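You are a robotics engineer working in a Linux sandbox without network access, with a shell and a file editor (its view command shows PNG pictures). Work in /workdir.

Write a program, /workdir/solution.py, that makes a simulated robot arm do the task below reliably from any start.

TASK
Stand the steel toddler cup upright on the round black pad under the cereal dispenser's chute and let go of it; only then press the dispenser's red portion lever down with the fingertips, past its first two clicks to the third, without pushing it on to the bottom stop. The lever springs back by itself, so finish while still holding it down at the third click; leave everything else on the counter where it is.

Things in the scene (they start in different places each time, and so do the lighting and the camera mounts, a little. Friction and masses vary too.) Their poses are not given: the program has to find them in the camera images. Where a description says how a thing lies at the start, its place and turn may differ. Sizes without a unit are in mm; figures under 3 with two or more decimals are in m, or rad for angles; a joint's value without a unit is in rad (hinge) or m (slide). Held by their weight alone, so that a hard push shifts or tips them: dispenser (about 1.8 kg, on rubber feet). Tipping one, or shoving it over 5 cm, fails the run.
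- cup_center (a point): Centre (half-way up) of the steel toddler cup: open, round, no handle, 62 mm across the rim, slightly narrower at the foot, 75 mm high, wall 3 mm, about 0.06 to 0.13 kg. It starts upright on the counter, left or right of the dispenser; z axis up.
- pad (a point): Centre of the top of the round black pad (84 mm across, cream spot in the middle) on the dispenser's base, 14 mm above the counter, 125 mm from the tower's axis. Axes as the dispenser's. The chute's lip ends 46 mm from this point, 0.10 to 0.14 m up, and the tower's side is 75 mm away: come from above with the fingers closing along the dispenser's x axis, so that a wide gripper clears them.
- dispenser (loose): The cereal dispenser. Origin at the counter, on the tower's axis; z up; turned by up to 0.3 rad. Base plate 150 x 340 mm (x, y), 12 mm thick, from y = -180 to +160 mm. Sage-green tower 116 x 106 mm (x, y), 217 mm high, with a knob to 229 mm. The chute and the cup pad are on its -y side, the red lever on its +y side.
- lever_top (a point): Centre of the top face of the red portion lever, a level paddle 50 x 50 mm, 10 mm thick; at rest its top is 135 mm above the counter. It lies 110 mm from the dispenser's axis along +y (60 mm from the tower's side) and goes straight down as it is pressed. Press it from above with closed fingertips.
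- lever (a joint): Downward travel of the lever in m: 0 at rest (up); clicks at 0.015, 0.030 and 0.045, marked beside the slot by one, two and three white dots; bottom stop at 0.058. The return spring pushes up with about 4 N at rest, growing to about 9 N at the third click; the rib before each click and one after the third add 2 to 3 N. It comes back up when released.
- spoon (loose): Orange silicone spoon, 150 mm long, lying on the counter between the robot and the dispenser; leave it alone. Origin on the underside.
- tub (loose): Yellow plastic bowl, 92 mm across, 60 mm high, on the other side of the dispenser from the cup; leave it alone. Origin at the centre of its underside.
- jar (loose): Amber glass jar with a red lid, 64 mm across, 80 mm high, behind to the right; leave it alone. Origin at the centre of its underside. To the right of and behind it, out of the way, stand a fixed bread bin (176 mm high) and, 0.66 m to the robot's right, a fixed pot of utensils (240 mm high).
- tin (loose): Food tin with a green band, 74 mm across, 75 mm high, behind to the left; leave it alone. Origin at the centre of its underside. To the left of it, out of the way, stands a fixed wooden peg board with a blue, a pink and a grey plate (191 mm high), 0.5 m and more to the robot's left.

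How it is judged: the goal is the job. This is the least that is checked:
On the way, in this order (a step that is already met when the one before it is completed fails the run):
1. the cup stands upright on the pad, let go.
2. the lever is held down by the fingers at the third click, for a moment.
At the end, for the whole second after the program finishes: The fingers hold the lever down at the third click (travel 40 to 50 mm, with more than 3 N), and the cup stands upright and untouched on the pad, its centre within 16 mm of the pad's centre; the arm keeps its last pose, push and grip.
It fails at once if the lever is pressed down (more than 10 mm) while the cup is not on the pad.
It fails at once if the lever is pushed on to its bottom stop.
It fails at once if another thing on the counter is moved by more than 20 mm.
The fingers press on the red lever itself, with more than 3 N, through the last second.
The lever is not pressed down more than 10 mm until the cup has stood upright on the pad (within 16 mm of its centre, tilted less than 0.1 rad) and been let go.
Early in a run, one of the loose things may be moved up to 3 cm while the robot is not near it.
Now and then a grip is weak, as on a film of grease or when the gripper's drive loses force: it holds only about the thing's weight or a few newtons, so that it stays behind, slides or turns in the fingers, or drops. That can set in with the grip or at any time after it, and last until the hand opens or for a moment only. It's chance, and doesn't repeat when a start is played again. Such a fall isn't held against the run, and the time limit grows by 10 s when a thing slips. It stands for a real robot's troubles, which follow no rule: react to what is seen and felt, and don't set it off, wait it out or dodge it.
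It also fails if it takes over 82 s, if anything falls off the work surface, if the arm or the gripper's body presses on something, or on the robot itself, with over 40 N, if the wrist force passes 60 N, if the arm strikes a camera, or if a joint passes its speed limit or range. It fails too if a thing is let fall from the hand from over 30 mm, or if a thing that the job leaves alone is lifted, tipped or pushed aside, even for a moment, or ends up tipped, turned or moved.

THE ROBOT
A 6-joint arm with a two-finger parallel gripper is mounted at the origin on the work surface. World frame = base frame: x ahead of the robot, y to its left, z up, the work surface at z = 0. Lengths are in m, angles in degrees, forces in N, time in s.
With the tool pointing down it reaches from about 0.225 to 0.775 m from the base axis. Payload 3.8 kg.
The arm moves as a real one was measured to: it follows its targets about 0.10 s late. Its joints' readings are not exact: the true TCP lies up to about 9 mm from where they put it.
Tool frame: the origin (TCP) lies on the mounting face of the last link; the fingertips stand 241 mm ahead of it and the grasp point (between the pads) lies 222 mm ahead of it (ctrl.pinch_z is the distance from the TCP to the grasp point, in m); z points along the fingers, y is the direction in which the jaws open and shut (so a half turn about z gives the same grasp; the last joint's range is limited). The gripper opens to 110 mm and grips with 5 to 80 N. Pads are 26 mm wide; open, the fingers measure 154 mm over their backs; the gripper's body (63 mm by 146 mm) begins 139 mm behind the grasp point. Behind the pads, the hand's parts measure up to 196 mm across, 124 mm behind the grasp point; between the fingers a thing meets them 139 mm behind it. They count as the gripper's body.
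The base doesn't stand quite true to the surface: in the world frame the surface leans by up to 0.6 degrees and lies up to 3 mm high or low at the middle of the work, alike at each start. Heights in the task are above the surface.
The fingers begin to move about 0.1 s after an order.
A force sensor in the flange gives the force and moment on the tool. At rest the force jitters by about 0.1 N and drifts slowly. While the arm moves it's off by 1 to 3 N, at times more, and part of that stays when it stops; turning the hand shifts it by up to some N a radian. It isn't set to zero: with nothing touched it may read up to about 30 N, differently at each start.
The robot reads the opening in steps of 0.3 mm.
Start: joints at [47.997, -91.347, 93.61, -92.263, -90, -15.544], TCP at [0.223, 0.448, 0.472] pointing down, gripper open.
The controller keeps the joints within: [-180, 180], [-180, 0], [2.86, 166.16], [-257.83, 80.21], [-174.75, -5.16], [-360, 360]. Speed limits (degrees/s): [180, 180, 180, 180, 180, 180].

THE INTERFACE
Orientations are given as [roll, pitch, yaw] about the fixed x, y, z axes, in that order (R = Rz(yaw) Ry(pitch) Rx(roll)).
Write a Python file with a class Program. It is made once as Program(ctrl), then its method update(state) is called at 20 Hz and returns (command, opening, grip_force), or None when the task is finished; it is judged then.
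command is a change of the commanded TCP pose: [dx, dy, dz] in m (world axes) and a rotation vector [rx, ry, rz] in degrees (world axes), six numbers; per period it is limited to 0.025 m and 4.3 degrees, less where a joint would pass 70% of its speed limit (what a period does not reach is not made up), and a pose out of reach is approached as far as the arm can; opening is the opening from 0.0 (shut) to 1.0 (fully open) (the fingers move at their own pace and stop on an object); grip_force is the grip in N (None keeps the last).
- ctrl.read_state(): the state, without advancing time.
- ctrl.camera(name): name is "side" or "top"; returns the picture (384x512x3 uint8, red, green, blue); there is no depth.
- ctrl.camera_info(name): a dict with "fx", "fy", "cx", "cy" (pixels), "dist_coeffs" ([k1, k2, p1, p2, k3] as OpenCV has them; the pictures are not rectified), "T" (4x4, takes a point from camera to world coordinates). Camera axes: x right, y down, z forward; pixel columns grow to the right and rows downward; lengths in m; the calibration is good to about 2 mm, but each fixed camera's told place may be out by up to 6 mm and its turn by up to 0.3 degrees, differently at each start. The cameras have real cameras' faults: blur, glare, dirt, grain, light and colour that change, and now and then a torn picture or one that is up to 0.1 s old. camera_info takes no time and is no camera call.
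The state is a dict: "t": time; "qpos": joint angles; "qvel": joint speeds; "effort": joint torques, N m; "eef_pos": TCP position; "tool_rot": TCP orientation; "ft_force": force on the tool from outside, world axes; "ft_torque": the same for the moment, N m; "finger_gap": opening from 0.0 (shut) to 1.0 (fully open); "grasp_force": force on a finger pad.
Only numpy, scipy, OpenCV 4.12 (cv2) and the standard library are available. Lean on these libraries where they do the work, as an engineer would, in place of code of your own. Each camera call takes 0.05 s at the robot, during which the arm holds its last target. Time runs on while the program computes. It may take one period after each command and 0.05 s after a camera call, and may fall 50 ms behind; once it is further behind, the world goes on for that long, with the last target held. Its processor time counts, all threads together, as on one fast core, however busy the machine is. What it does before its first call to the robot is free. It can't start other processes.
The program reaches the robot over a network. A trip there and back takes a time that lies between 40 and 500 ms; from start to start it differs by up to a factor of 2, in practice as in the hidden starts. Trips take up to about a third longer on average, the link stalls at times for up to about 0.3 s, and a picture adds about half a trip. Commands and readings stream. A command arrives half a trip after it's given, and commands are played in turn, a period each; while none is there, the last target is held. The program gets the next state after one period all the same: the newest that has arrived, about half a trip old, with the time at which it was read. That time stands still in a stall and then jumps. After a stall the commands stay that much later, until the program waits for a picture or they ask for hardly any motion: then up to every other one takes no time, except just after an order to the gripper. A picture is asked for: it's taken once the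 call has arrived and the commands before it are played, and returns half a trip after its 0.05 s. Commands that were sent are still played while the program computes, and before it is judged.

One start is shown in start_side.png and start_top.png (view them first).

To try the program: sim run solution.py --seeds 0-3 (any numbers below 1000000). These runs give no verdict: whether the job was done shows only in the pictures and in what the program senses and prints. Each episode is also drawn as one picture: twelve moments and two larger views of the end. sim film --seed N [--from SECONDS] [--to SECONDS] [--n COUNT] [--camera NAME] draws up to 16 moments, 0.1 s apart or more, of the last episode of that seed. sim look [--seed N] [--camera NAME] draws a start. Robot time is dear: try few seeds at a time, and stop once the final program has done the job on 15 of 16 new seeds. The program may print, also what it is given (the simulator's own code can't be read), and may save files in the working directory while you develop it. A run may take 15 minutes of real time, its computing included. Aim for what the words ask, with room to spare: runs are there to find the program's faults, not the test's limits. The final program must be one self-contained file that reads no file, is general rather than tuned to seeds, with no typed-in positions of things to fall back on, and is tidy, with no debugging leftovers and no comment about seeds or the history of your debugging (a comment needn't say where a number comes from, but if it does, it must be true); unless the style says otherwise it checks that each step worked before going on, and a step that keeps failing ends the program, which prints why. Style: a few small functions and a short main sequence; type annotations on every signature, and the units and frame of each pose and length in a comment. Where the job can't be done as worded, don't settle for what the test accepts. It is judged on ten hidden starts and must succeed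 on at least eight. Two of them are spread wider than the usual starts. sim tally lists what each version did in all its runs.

View /workdir/start_side.png

View /workdir/start_top.png

```bash
cd /workdir; ls -la; sim --help; sim run --help; sim look --help; sim film --help; nproc; python3 -c "import cv2,scipy,numpy;print(cv2.__version__,scipy.__version__,numpy.__version__)"; python3 -c "import matplotlib"
```

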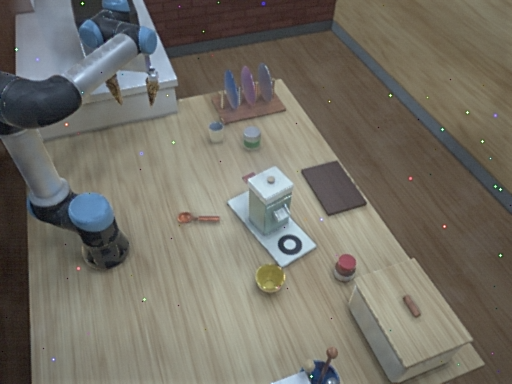

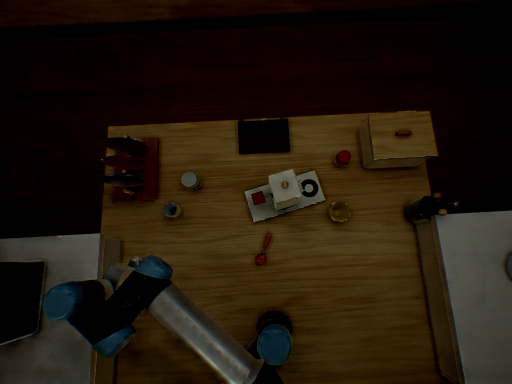

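```text
total 464
drwxr-xr-x  3 agent agent   4096 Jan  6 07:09 .
drwxr-xr-x 23 root  root    4096 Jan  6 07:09 ..
drwxr-xr-x  2 agent agent   4096 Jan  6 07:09 pics
-rw-r--r--  1 agent agent 262685 Jan  1  1970 start_side.png
-rw-r--r--  1 agent agent 193130 Jan  1  1970 start_top.png
usage: sim [-h] {run,look,film,tally} ...

positional arguments:
  {run,look,film,tally}

options:
  -h, --help            show this help message and exit
usage: sim run [-h] [--seeds SEEDS] [--film] program

positional arguments:
  program

options:
  -h, --help     show this help message and exit
  --seeds SEEDS
  --film
usage: sim look [-h] [--seed SEED] [--camera CAMERA]

options:
  -h, --help       show this help message and exit
  --seed SEED
  --camera CAMERA
usage: sim film [-h] [--seed SEED] [--from START] [--to STOP] [--n N]
                [--camera CAMERA]

options:
  -h, --help       show this help message and exit
  --seed SEED
  --from START
  --to STOP
  --n N
  --camera CAMERA
4
4.12.0 1.16.1 2.3.5
Traceback (most recent call last):
  File "<string>", line 1, in <module>
    import matplotlib
ModuleNotFoundError: No module named 'matplotlib'
```

```bash
cd /workdir; mkdir -p data; cat > probe.py <<'E'
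import numpy as np, cv2, pickle, time, os
class Program:
    def __init__(s, ctrl):
        s.c=ctrl; s.n=0
    def update(s, st):
        c=s.c
        d={'st':st,'pinch':c.pinch_z}
        for n in ('side','top'):
            d[n+'_info']=c.camera_info(n); d[n]=[]
        for i in range(5):
            for n in ('side','top'):
                d[n].append(c.camera(n))
        print(st, c.read_state()['t'], c.pinch_z, d['side_info'], d['top_info'])
        k=len(os.listdir('/workdir/data'))
        pickle.dump(d,open('/workdir/data/p%03d.pkl'%k,'wb'))
        return None
E
sim run probe.py --seeds 0-1; ls data pics; sim look --seed 2; sim tally
```

```text
seed 0: ran (3.41 s)
  peaks (forces smoothed over 0.04 s; joint_speed as a share of its limit): {'wrist_N': 0.04, 'joint_speed': 0.0}
  printed:
    {'t': 0.0, 'qpos': array([ 47.99575777, -91.34711964,  93.61121967, -92.26293538,
           -90.00021046, -15.54617845]), 'qvel': array([ 0.03320355, -0.01382132, -0.05645217, -0.02241928, -0.06339458,
           -0.01819022]), 'effort': array([ 2.80715205e-01, -2.35865430e+01, -2.44917055e+01, -2.82696244e+00,
            1.16144843e-02,  2.36460705e-02]), 'eef_pos': array([0.2227725 , 0.44761993, 0.47239426]), 'tool_rot': array([ 1.79999891e+02, -1.17843713e-03, -1.16458064e+02]), 'ft_force': array([  9.2823164 ,  17.93110548, -30.04037332]), 'ft_torque': array([ 0.81724908, -0.11350715,  0.18528169]), 'grasp_force': 0.0, 'finger_gap': 0.9998552036199095} 2.0583 0.2224 {'fx': 428.312, 'fy': 428.312, 'cx': 255.5, 'cy': 191.5, 'dist_coeffs': array([0., 0., 0., 0., 0.]), 'T': array([[ 0.92380953, -0.28901937,  0.25108516,  0.14530423],
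           [-0.38284319, -0.69282965,  0.61107951, -0.93371795],
           [-0.00265457, -0.66064732, -0.75069173,  1.2410915 ],
           [ 0.        ,  0.        ,  0.        ,  1.        ]])} {'fx': 277.776, 'fy': 277.776, 'cx': 269.6546666666666, 'cy': 194.47066666666666, 'dist_coeffs': array([0., 0., 0., 0., 0.]), 'T': array([[ 2.27959995e-02, -9.77767661e-01,  2.08448419e-01,
             2.86102351e-01],
           [-9.99721214e-01, -2.35774128e-02, -1.26452126e-03,
            -1.17008752e-03],
           [ 6.15108242e-03, -2.08361481e-01, -9.78032544e-01,
             1.23146511e+00],
           [ 0.00000000e+00,  0.00000000e+00,  0.00000000e+00,
             1.00000000e+00]])}
seed 1: ran (4.06 s)
  peaks (forces smoothed over 0.04 s; joint_speed as a share of its limit): {'wrist_N': 0.04, 'joint_speed': 0.0}
  printed:
    {'t': 0.0, 'qpos': array([ 47.99713286, -91.34643209,  93.60984457, -92.26431048,
           -90.00021046, -15.5441158 ]), 'qvel': array([-0.00650009,  0.01416698, -0.04798407, -0.00091333,  0.04708827,
            0.03190666]), 'effort': array([  0.29352579, -23.66400853, -24.46246732,  -2.81818938,
             0.07689438,   0.0550285 ]), 'eef_pos': array([0.2227677 , 0.44763188, 0.47240268]), 'tool_rot': array([-1.79999557e+02,  8.08764409e-04, -1.16458751e+02]), 'ft_force': array([  2.69523957, -17.02972557,  -7.74457568]), 'ft_torque': array([ 0.01738516, -0.09791928,  0.22856555]), 'grasp_force': 0.0, 'finger_gap': 0.9998552036199095} 2.6833 0.2224 {'fx': 428.312, 'fy': 428.312, 'cx': 255.5, 'cy': 191.5, 'dist_coeffs': array([0., 0., 0., 0., 0.]), 'T': array([[ 0.93725937, -0.25899201,  0.23338384,  0.16181431],
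           [-0.3486219 , -0.70155839,  0.62151315, -0.93629349],
           [ 0.00276545, -0.66388174, -0.74783246,  1.23704845],
           [ 0.        ,  0.        ,  0.        ,  1.        ]])} {'fx': 277.776, 'fy': 277.776, 'cx': 269.6546666666666, 'cy': 194.47066666666666, 'dist_coeffs': array([0., 0., 0., 0., 0.]), 'T': array([[-1.21841164e-01, -9.69119311e-01,  2.14388648e-01,
             2.85602639e-01],
           [-9.92549611e-01,  1.18964680e-01, -2.63187049e-02,
             1.94601507e-02],
           [ 1.28831200e-06, -2.15998071e-01, -9.76393790e-01,
             1.21329633e+00],
           [ 0.00000000e+00,  0.00000000e+00,  0.00000000e+00,
             1.00000000e+00]])}
2 run
data:
p000.pkl
p001.pkl

pics:
picture: /workdir/pics/look_1.png
version 1, probe.py: 2 runs, on seeds 0-1; peak wrist force 0 N, highest fall 0 mm, largest shift of a thing to be left alone 0 mm
The program as it stands hasn't run.
```

```bash
cd /workdir; ls -la pics; sim run probe.py --seeds 2-11 | grep -v '^ ' ; ls pics data; cat > view.py <<'E'
import pickle,cv2,numpy as np,glob,sys
def proj(info,P):
    T=np.linalg.inv(info['T']);p=(T[:3,:3]@np.atleast_2d(P).T).T+T[:3,3]
    return np.c_[p[:,0]/p[:,2]*info['fx']+info['cx'],p[:,1]/p[:,2]*info['fy']+info['cy']]
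if __name__=='__main__':
  for n in ('side','top'):
    ims=[]
    for f in sorted(glob.glob('data/p*.pkl')):
        d=pickle.load(open(f,'rb'))
        im=np.median(d[n],0).astype(np.uint8)
        u,v=proj(d[n+'_info'],[0.53,0,0.05])[0].astype(int)
        w,h=(110,110) if n=='side' else (125,65)
        c=im[v-h:v+h,u-w:u+w]
        ims.append(cv2.resize(c,None,fx=2,fy=2,interpolation=cv2.INTER_CUBIC))
    k=4 if n=='side' else 3
    cv2.imwrite('m_%s.png'%n,np.vstack([np.hstack(ims[i:i+k]) for i in range(0,12,k)])[...,::-1])
E
python3 view.py
```

View /workdir/m_side.png

View /workdir/m_top.png

```text
total 264
drwxr-xr-x 2 agent agent   4096 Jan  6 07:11 .
drwxr-xr-x 4 agent agent   4096 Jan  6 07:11 ..
-rw-r--r-- 1 agent agent 258814 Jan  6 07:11 look_1.png
seed 2: ran (3.17 s)
seed 3: ran (3.53 s)
seed 4: ran (3.19 s)
seed 5: ran (3.44 s)
seed 6: ran (3.67 s)
seed 7: ran (4.09 s)
seed 8: ran (3.4 s)
seed 9: ran (3.73 s)
seed 10: ran (3.33 s)
seed 11: ran (3.86 s)
10 run
data:
p000.pkl
p001.pkl
p002.pkl
p003.pkl
p004.pkl
p005.pkl
p006.pkl
p007.pkl
p008.pkl
p009.pkl
p010.pkl
p011.pkl

pics:
look_1.png
```

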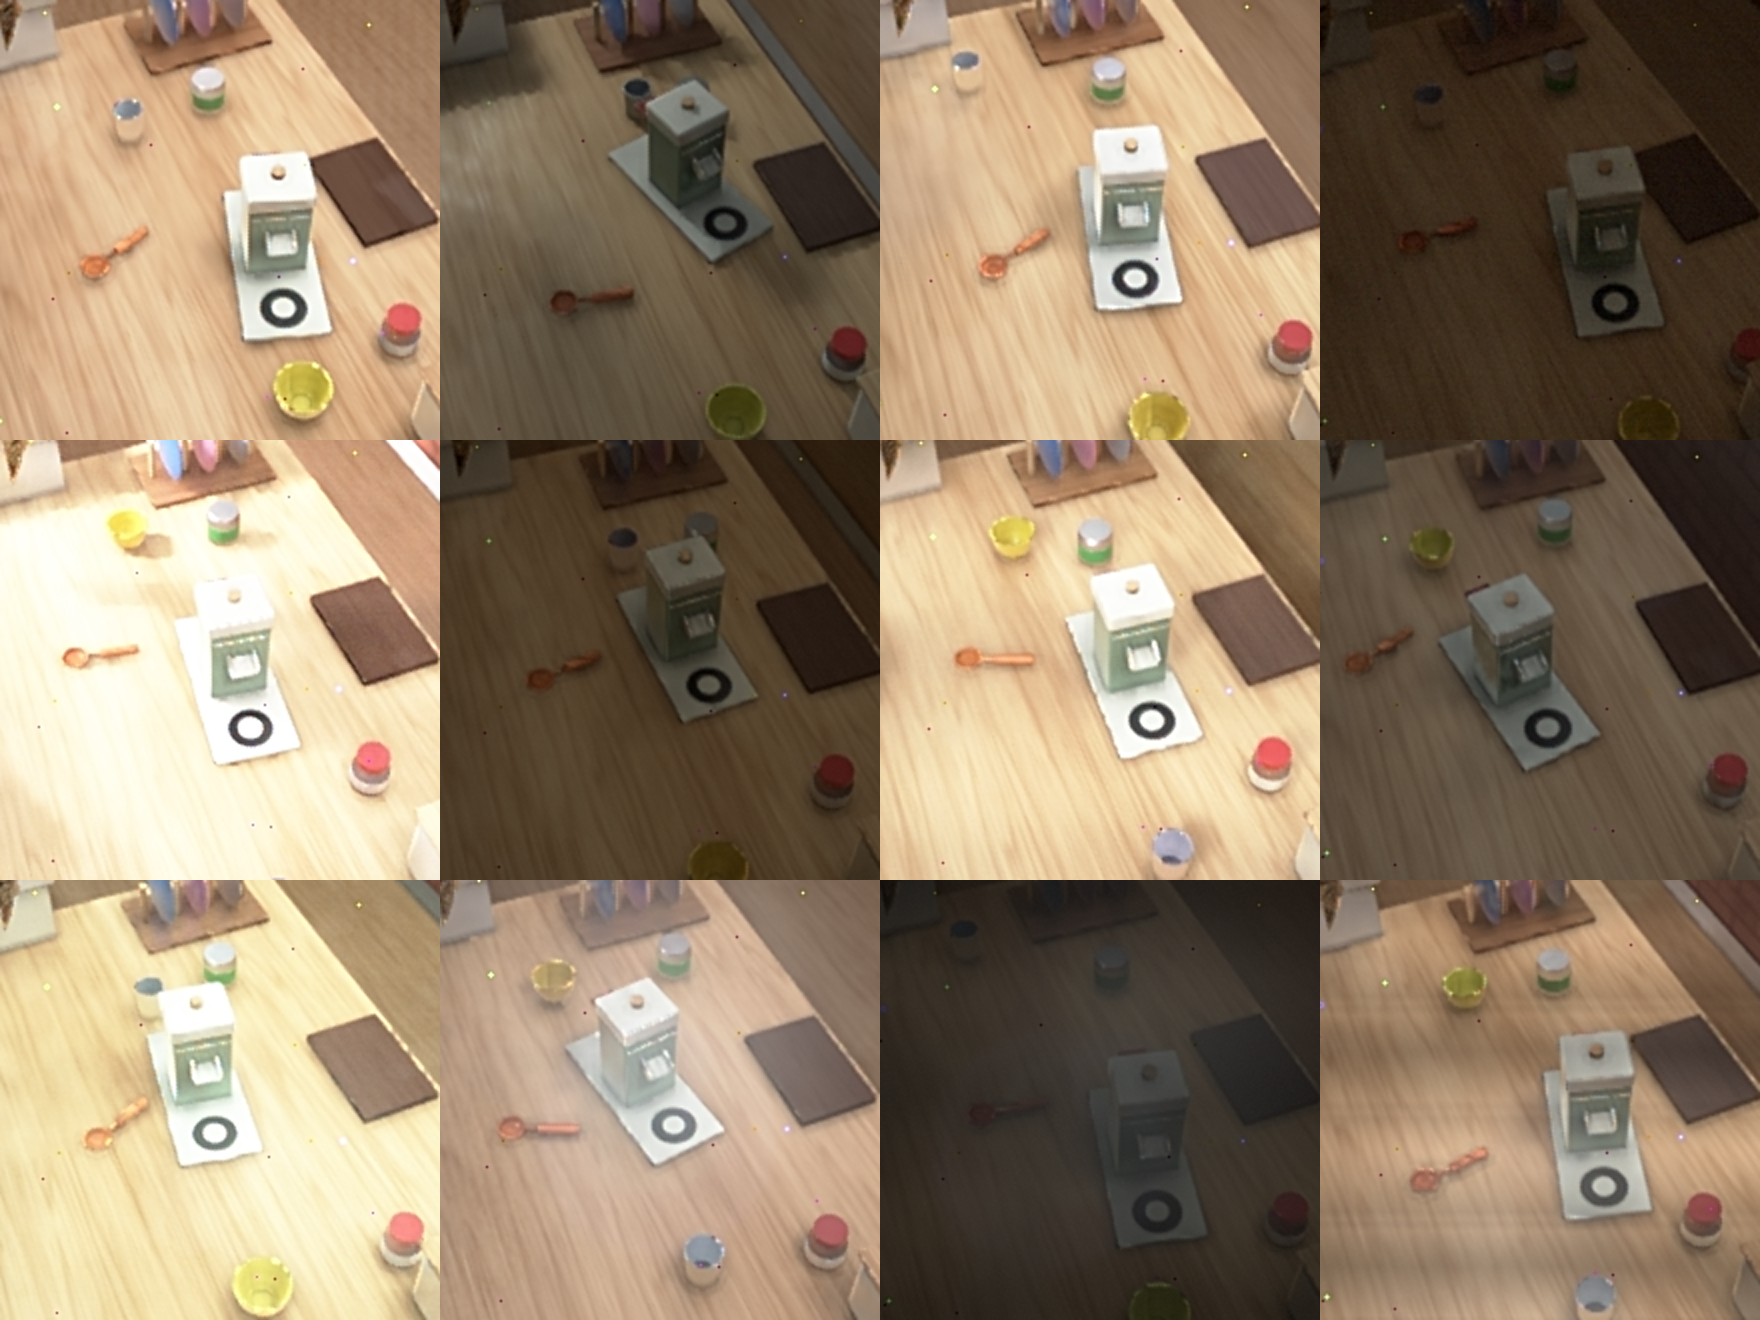

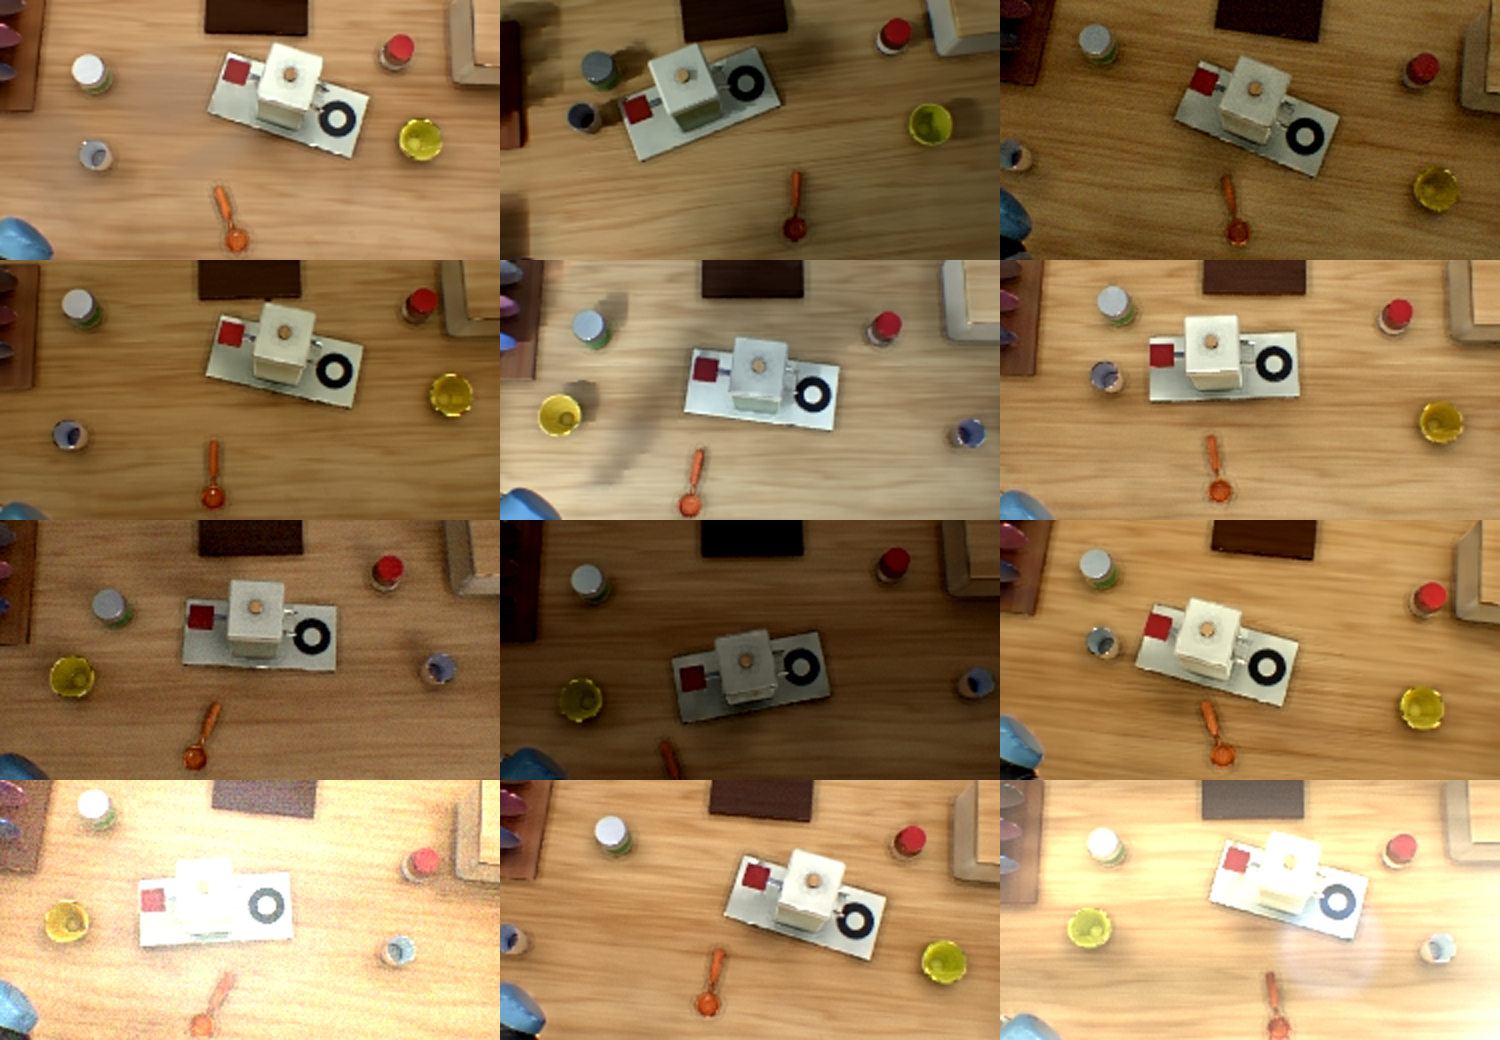

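```bash
cd /workdir; cat > v2.py <<'E'
import pickle,cv2,numpy as np,glob
from view import proj
px=[(95,155),(583,118),(1015,157),(70,435),(968,433),(1106,376),(437,668),(976,683),(1102,642),(398,951),(510,940),(1438,948)]
rows={'side':[],'top':[]}
for i,f in enumerate(sorted(glob.glob('data/p*.pkl'))):
    d=pickle.load(open(f,'rb'));I=d['top_info']
    u0,v0=proj(I,[0.53,0,0.05])[0].astype(int)
    u=u0-125+(px[i][0]%500)/2;v=v0-65+(px[i][1]%260)/2
    r=I['T'][:3,:3]@[(u-I['cx'])/I['fx'],(v-I['cy'])/I['fy'],1];P=I['T'][:3,3]+r*(0.06-I['T'][2,3])/r[2];print(i,P.round(3))
    for n in rows:
        im=np.median(d[n],0) if i%2 else d[n][0].astype(float)
        u,v=proj(d[n+'_info'],P)[0].astype(int)
        c=im[v-18:v+18,u-18:u+18];c=np.clip(c*min(4,230/np.percentile(c,98)),0,255).astype(np.uint8)
        rows[n].append(cv2.resize(c,None,fx=8,fy=8,interpolation=cv2.INTER_CUBIC))
cv2.imwrite('m.png',np.vstack([np.hstack(rows[n][k:k+6]) for k in (0,6) for n in rows])[...,::-1])
d=pickle.load(open('data/p000.pkl','rb'))
cv2.imwrite('m2.png',np.hstack([cv2.resize(np.median(d[n],0).astype(np.uint8),None,fx=2,fy=2,interpolation=cv2.INTER_CUBIC) for n in rows])[...,::-1])
E
python3 v2.py
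```

View /workdir/m.png

View /workdir/m2.png

```text
0 [0.467 0.333 0.06 ]
1 [0.599 0.351 0.06 ]
2 [0.401 0.481 0.06 ]
3 [0.446 0.389 0.06 ]
4 [ 0.435 -0.464  0.06 ]
5 [0.557 0.315 0.06 ]
6 [ 0.486 -0.39   0.06 ]
7 [ 0.45  -0.484  0.06 ]
8 [0.512 0.318 0.06 ]
9 [ 0.476 -0.318  0.06 ]
10 [0.417 0.507 0.06 ]
11 [ 0.447 -0.401  0.06 ]
```

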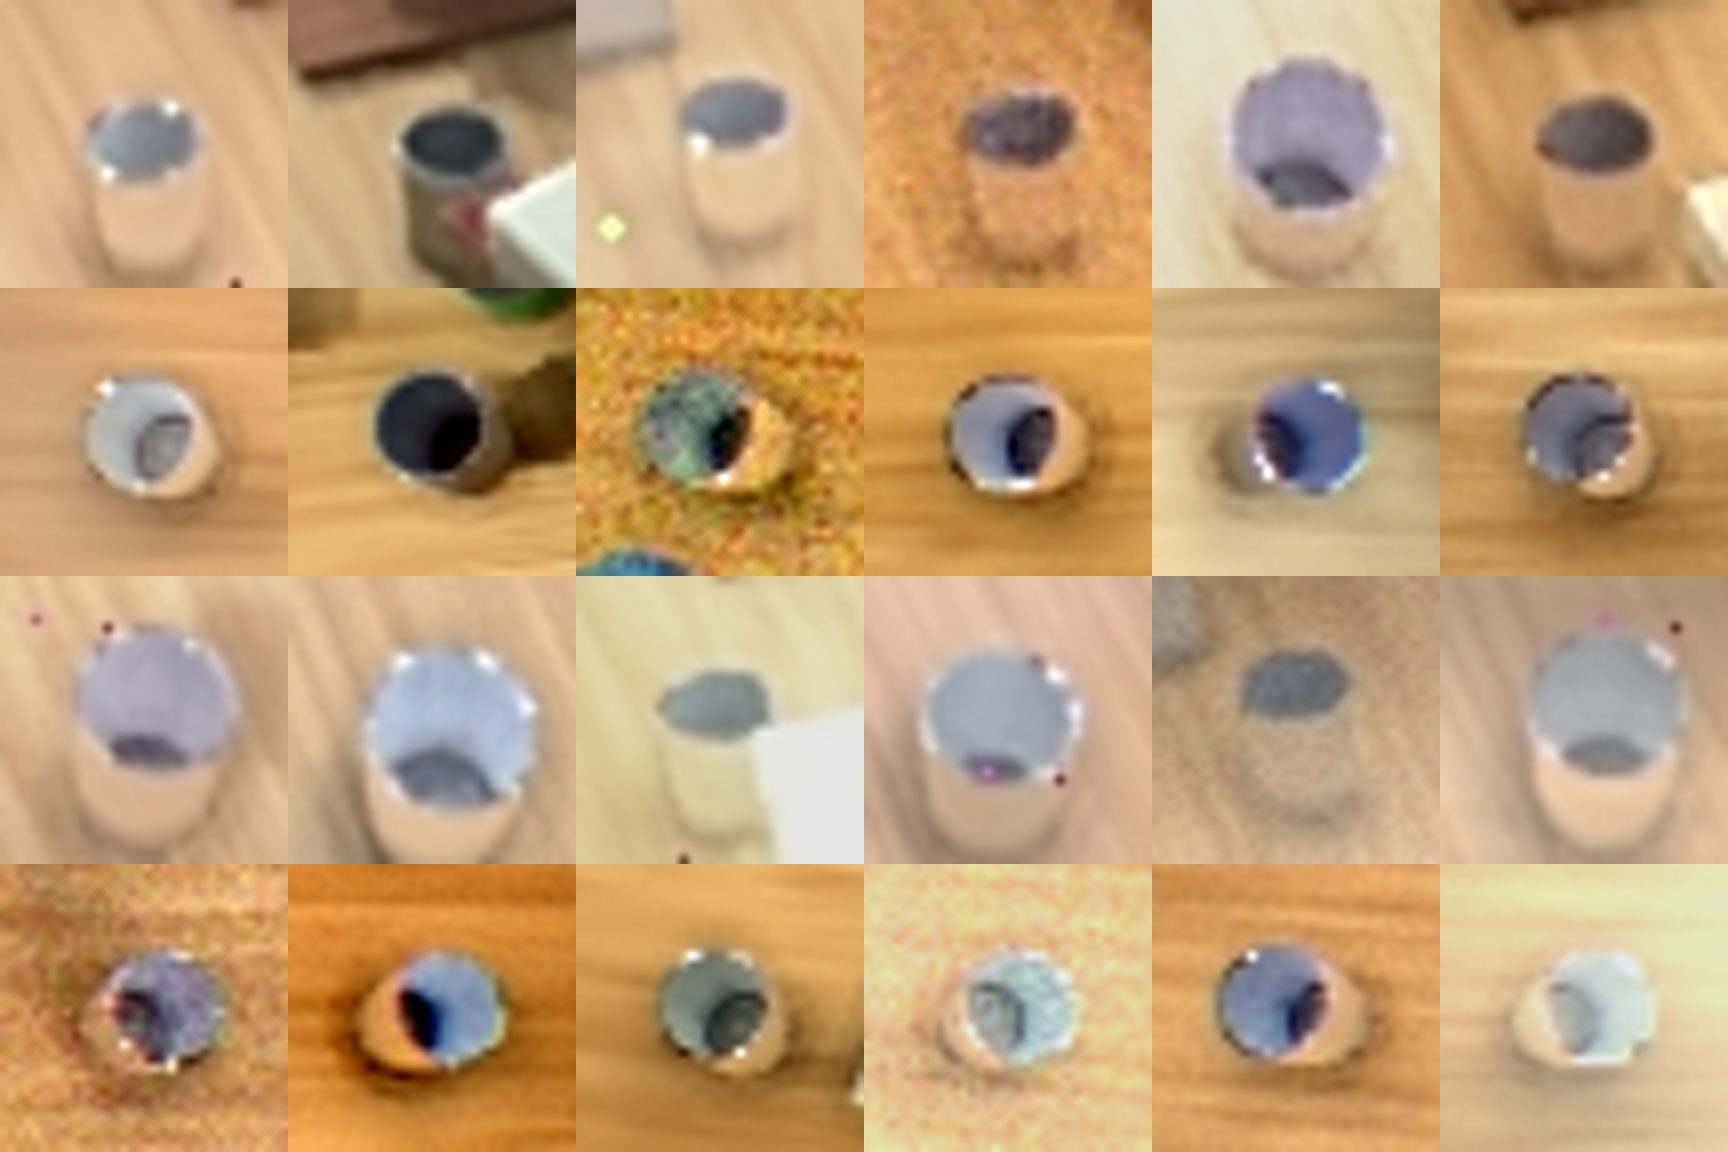

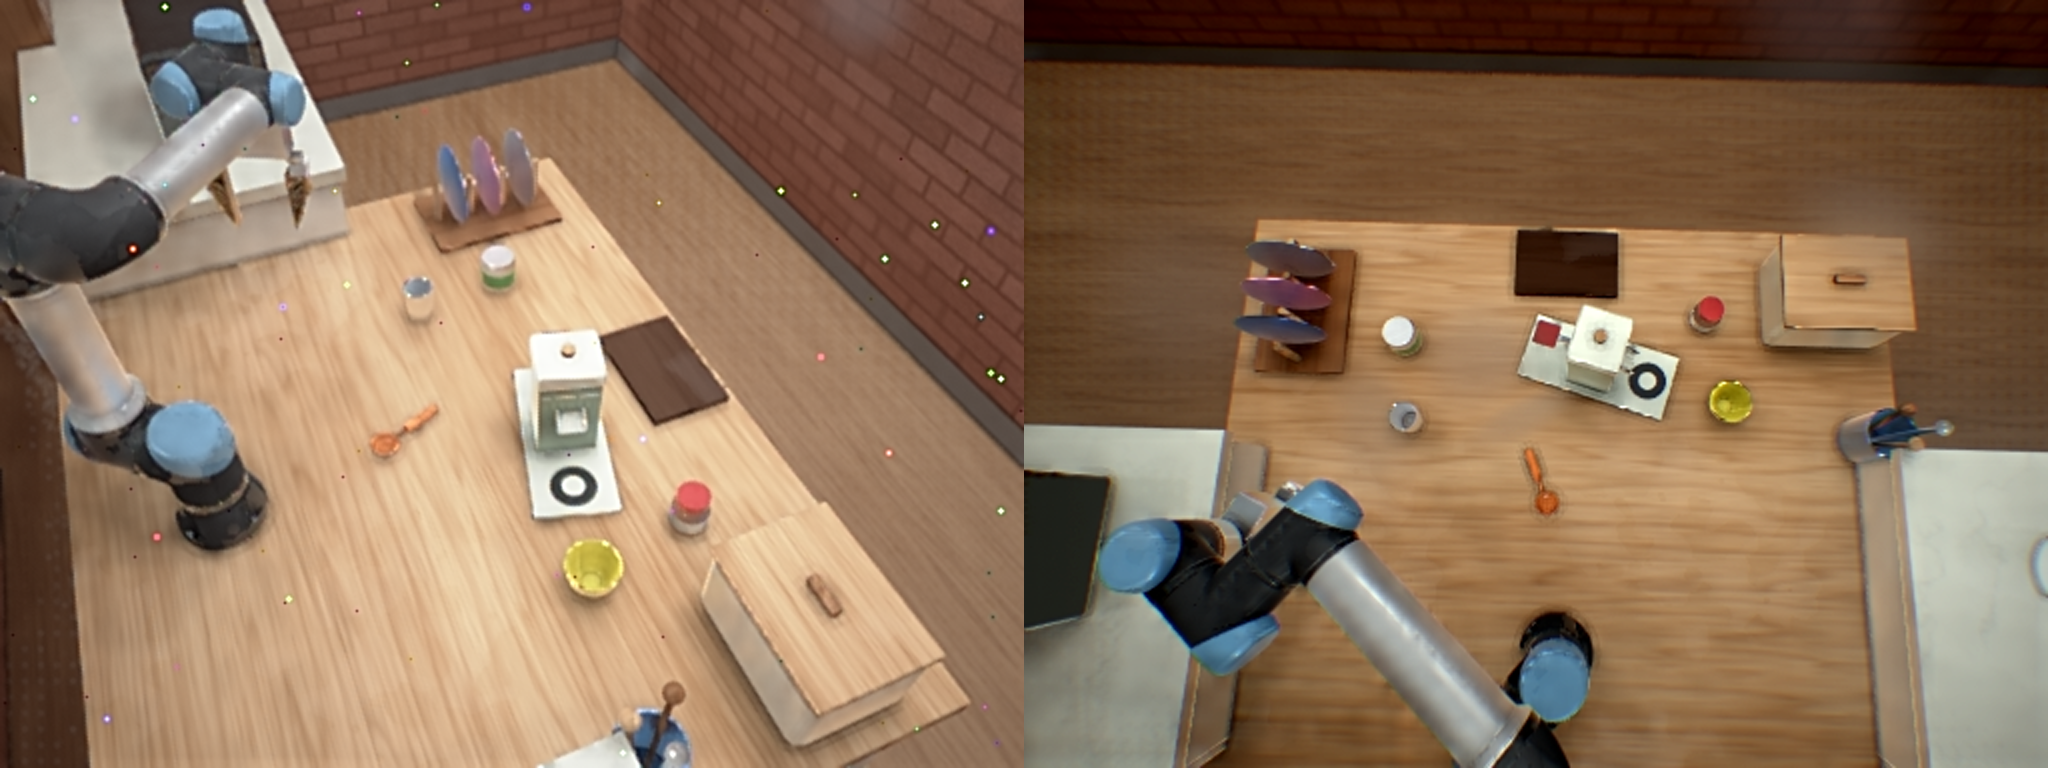

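```bash
cd /workdir; cat > per.py <<'E'
import pickle,cv2,numpy as np,glob,time
RES=0.002; LO=np.array([0.14,-0.68]); N=(360,680)
def rect(im,I,z):
    T=np.linalg.inv(I['T']);K=np.array([[I['fx'],0,I['cx']],[0,I['fy'],I['cy']],[0,0,1]])
    G=np.array([[0,RES,LO[0]],[RES,0,LO[1]],[0,0,z],[0,0,1]])
    return cv2.warpPerspective(im,K@T[:3]@G,N[::-1],flags=cv2.INTER_LINEAR|cv2.WARP_INVERSE_MAP,borderMode=cv2.BORDER_REPLICATE)
def rad(R):
    n=int(R/RES);a=np.arange(-n,n+1)*RES;return np.hypot(*np.meshgrid(a,a))
def soft(x): return np.clip(x/0.005+.5,0,1).astype(np.float32)
def ncc(f,t,mask,floor):
    m=mask.astype(np.float32);m/=m.sum();t=t-(t*m).sum();t=t/np.sqrt((t*t*m).sum())
    mu=cv2.filter2D(f,-1,m);var=cv2.filter2D(f*f,-1,m)-mu*mu
    return cv2.filter2D(f,-1,(t*m).astype(np.float32))/np.sqrt(np.maximum(var,0)+floor**2)
def peak(s):
    i=np.unravel_index(s.argmax(),s.shape);return LO+RES*np.array(i),s[i],i
def clean(ims):
    im=np.median(ims,0).astype(np.float32);md=cv2.medianBlur(im,3)
    g=np.median(im[100:300,150:380])
    return np.log(md+0.15*g+2)
if __name__=='__main__':
  out=[]
  for k,f in enumerate(sorted(glob.glob('data/p*.pkl'))):
    d=pickle.load(open(f,'rb'));t0=time.time()
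    L={n:clean(d[n][:3]) for n in ('side','top')};S={};print('seed',k);row=[]
    for n in L:
        I=d[n+'_info'];l=L[n]
        r=rad(0.052);s=ncc(rect(l.mean(2),I,0.014),-soft(0.042-r)*soft(r-0.021),r<0.052,0.03)
        p,v,i=peak(s);cv2.circle(s,i[::-1],15,0,-1);print(' ring',n,p,round(v,2),round(s.max(),2))
        b=rect(l[...,2]-l[...,0],I,0.075);r=rad(0.046)
        S[n]=ncc(b,soft(0.030-r),r<0.046,0.02);S[n+'t']=ncc(b,soft(0.037-rad(.053)),rad(.053)<0.053,0.02)
        g=rect(l[...,1]-l[...,0],I,0.075)
        row.append(np.clip((b-np.median(b))*400+60,0,255)[::2,::2])
    D={n:cv2.dilate(S[n],np.uint8(rad(.014)<=.014)) for n in S}
    c=np.minimum(D['side'],D['top'])
    for j in range(3):
        p,v,i=peak(c);o=[]
        for n in S:
            m=np.zeros(N,np.uint8);cv2.circle(m,i[::-1],12,1,-1);pp,vv,_=peak(S[n]*m);o.append((n,pp.round(3).tolist(),round(float(vv),2)))
        print('  cup',o);cv2.circle(c,i[::-1],25,0,-1)
    out.append(np.hstack(row))
  cv2.imwrite('m.png',np.vstack([np.hstack(out[i:i+2]) for i in range(0,12,2)]))
E
python3 per.py
```

View /workdir/m.png

```text
seed 0
 ring side [ 0.564 -0.192] 0.95 0.49
 ring top [ 0.57 -0.19] 0.96 0.4
  cup [('side', [0.458, 0.328], 0.92), ('sidet', [0.46, 0.328], 0.82), ('top', [0.468, 0.334], 0.94), ('topt', [0.468, 0.334], 0.84)]
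  cup [('side', [0.644, 0.354], 0.83), ('sidet', [0.644, 0.354], 0.88), ('top', [0.652, 0.358], 0.86), ('topt', [0.652, 0.358], 0.94)]
  cup [('side', [0.658, -0.624], 0.57), ('sidet', [0.658, -0.63], 0.53), ('top', [0.666, -0.64], 0.58), ('topt', [0.666, -0.63], 0.52)]
seed 1
 ring side [ 0.65  -0.016] 0.93 0.54
 ring top [ 0.65  -0.002] 0.96 0.49
  cup [('side', [0.6, 0.332], 0.88), ('sidet', [0.6, 0.334], 0.76), ('top', [0.604, 0.356], 0.88), ('topt', [0.602, 0.352], 0.77)]
  cup [('side', [0.708, 0.298], 0.66), ('sidet', [0.708, 0.298], 0.62), ('top', [0.706, 0.314], 0.83), ('topt', [0.706, 0.314], 0.88)]
  cup [('side', [0.654, 0.662], 0.59), ('sidet', [0.654, 0.662], 0.55), ('top', [0.646, 0.624], 0.56), ('topt', [0.644, 0.626], 0.53)]
seed 2
 ring side [ 0.552 -0.116] 0.95 0.42
 ring top [ 0.546 -0.118] 0.97 0.45
  cup [('side', [0.408, 0.492], 0.91), ('sidet', [0.406, 0.492], 0.81), ('top', [0.404, 0.494], 0.91), ('topt', [0.404, 0.49], 0.8)]
  cup [('side', [0.684, 0.368], 0.86), ('sidet', [0.684, 0.368], 0.89), ('top', [0.68, 0.364], 0.86), ('topt', [0.68, 0.364], 0.93)]
  cup [('side', [0.644, 0.548], 0.56), ('sidet', [0.644, 0.554], 0.49), ('top', [0.67, 0.562], 0.66), ('topt', [0.67, 0.564], 0.53)]
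seed 3
 ring side [ 0.586 -0.192] 0.94 0.61
 ring top [ 0.58  -0.186] 0.95 0.48
  cup [('side', [0.45, 0.39], 0.87), ('sidet', [0.45, 0.388], 0.8), ('top', [0.448, 0.39], 0.93), ('topt', [0.45, 0.388], 0.82)]
  cup [('side', [0.736, 0.374], 0.76), ('sidet', [0.736, 0.374], 0.81), ('top', [0.736, 0.378], 0.85), ('topt', [0.734, 0.378], 0.94)]
  cup [('side', [0.738, 0.656], 0.52), ('sidet', [0.73, 0.64], 0.43), ('top', [0.734, 0.678], 0.54), ('topt', [0.732, 0.678], 0.56)]
seed 4
 ring side [ 0.532 -0.134] 0.87 0.53
 ring top [ 0.534 -0.136] 0.94 0.4
  cup [('side', [0.436, -0.464], 0.9), ('sidet', [0.436, -0.46], 0.73), ('top', [0.436, -0.466], 0.92), ('topt', [0.434, -0.464], 0.79)]
  cup [('side', [0.672, 0.366], 0.74), ('sidet', [0.67, 0.368], 0.75), ('top', [0.678, 0.358], 0.88), ('topt', [0.678, 0.36], 0.94)]
  cup [('side', [0.63, 0.548], 0.57), ('sidet', [0.632, 0.554], 0.51), ('top', [0.642, 0.55], 0.59), ('topt', [0.642, 0.558], 0.53)]
seed 5
 ring side [ 0.604 -0.052] 0.92 0.57
 ring top [ 0.602 -0.05 ] 0.96 0.43
  cup [('side', [0.56, 0.31], 0.89), ('sidet', [0.562, 0.31], 0.79), ('top', [0.558, 0.318], 0.94), ('topt', [0.558, 0.314], 0.81)]
  cup [('side', [0.726, 0.304], 0.78), ('sidet', [0.726, 0.304], 0.75), ('top', [0.724, 0.308], 0.9), ('topt', [0.722, 0.306], 0.93)]
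  cup [('side', [0.66, 0.664], 0.57), ('sidet', [0.658, 0.666], 0.53), ('top', [0.656, 0.65], 0.53), ('topt', [0.656, 0.65], 0.45)]
seed 6
 ring side [ 0.576 -0.126] 0.94 0.44
 ring top [ 0.572 -0.132] 0.96 0.41
  cup [('side', [0.488, -0.388], 0.96), ('sidet', [0.486, -0.388], 0.82), ('top', [0.488, -0.394], 0.93), ('topt', [0.488, -0.392], 0.82)]
  cup [('side', [0.638, 0.308], 0.83), ('sidet', [0.638, 0.308], 0.85), ('top', [0.636, 0.306], 0.89), ('topt', [0.634, 0.304], 0.92)]
  cup [('side', [0.668, -0.49], 0.62), ('sidet', [0.668, -0.496], 0.58), ('top', [0.668, -0.484], 0.59), ('topt', [0.67, -0.468], 0.5)]
seed 7
 ring side [ 0.498 -0.116] 0.95 0.63
 ring top [ 0.5  -0.11] 0.95 0.43
  cup [('side', [0.452, -0.49], 0.97), ('sidet', [0.452, -0.49], 0.83), ('top', [0.452, -0.486], 0.91), ('topt', [0.454, -0.482], 0.8)]
  cup [('side', [0.69, 0.352], 0.85), ('sidet', [0.69, 0.352], 0.87), ('top', [0.694, 0.362], 0.83), ('topt', [0.694, 0.362], 0.91)]
  cup [('side', [0.66, 0.678], 0.58), ('sidet', [0.658, 0.674], 0.51), ('top', [0.66, 0.634], 0.57), ('topt', [0.658, 0.636], 0.49)]
seed 8
 ring side [ 0.502 -0.036] 0.93 0.54
 ring top [ 0.506 -0.038] 0.97 0.42
  cup [('side', [0.678, 0.36], 0.87), ('sidet', [0.678, 0.36], 0.9), ('top', [0.682, 0.358], 0.89), ('topt', [0.682, 0.358], 0.93)]
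  cup [('side', [0.508, 0.322], 0.78), ('sidet', [0.51, 0.318], 0.6), ('top', [0.514, 0.32], 0.94), ('topt', [0.514, 0.316], 0.81)]
  cup [('side', [0.738, 0.668], 0.63), ('sidet', [0.738, 0.668], 0.6), ('top', [0.738, 0.62], 0.6), ('topt', [0.736, 0.624], 0.57)]
seed 9
 ring side [ 0.54 -0.03] 0.96 0.51
 ring top [ 0.554 -0.03 ] 0.94 0.44
  cup [('side', [0.468, -0.318], 0.95), ('sidet', [0.468, -0.316], 0.83), ('top', [0.48, -0.318], 0.94), ('topt', [0.478, -0.318], 0.78)]
  cup [('side', [0.71, 0.372], 0.8), ('sidet', [0.71, 0.372], 0.81), ('top', [0.728, 0.374], 0.84), ('topt', [0.726, 0.372], 0.93)]
  cup [('side', [0.712, 0.59], 0.57), ('sidet', [0.712, 0.59], 0.46), ('top', [0.736, 0.592], 0.6), ('topt', [0.736, 0.596], 0.56)]
seed 10
 ring side [ 0.542 -0.228] 0.96 0.59
 ring top [ 0.538 -0.232] 0.95 0.5
  cup [('side', [0.42, 0.52], 0.91), ('sidet', [0.42, 0.518], 0.79), ('top', [0.42, 0.516], 0.93), ('topt', [0.42, 0.514], 0.83)]
  cup [('side', [0.68, 0.33], 0.84), ('sidet', [0.68, 0.33], 0.84), ('top', [0.676, 0.324], 0.86), ('topt', [0.676, 0.324], 0.95)]
  cup [('side', [0.654, 0.674], 0.58), ('sidet', [0.652, 0.678], 0.54), ('top', [0.658, 0.678], 0.55), ('topt', [0.654, 0.678], 0.5)]
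seed 11
 ring side [ 0.568 -0.19 ] 0.97 0.46
 ring top [ 0.562 -0.194] 0.93 0.41
  cup [('side', [0.454, -0.4], 0.95), ('sidet', [0.454, -0.398], 0.84), ('top', [0.45, -0.404], 0.89), ('topt', [0.45, -0.404], 0.73)]
  cup [('side', [0.692, 0.334], 0.9), ('sidet', [0.692, 0.336], 0.9), ('top', [0.684, 0.33], 0.89), ('topt', [0.682, 0.328], 0.9)]
  cup [('side', [0.634, 0.55], 0.57), ('sidet', [0.634, 0.554], 0.51), ('top', [0.634, 0.556], 0.61), ('topt', [0.632, 0.562], 0.57)]
[ WARN:0@2.545] global loadsave.cpp:1063 imwrite_ Unsupported depth image for selected encoder is fallbacked to CV_8U.
```

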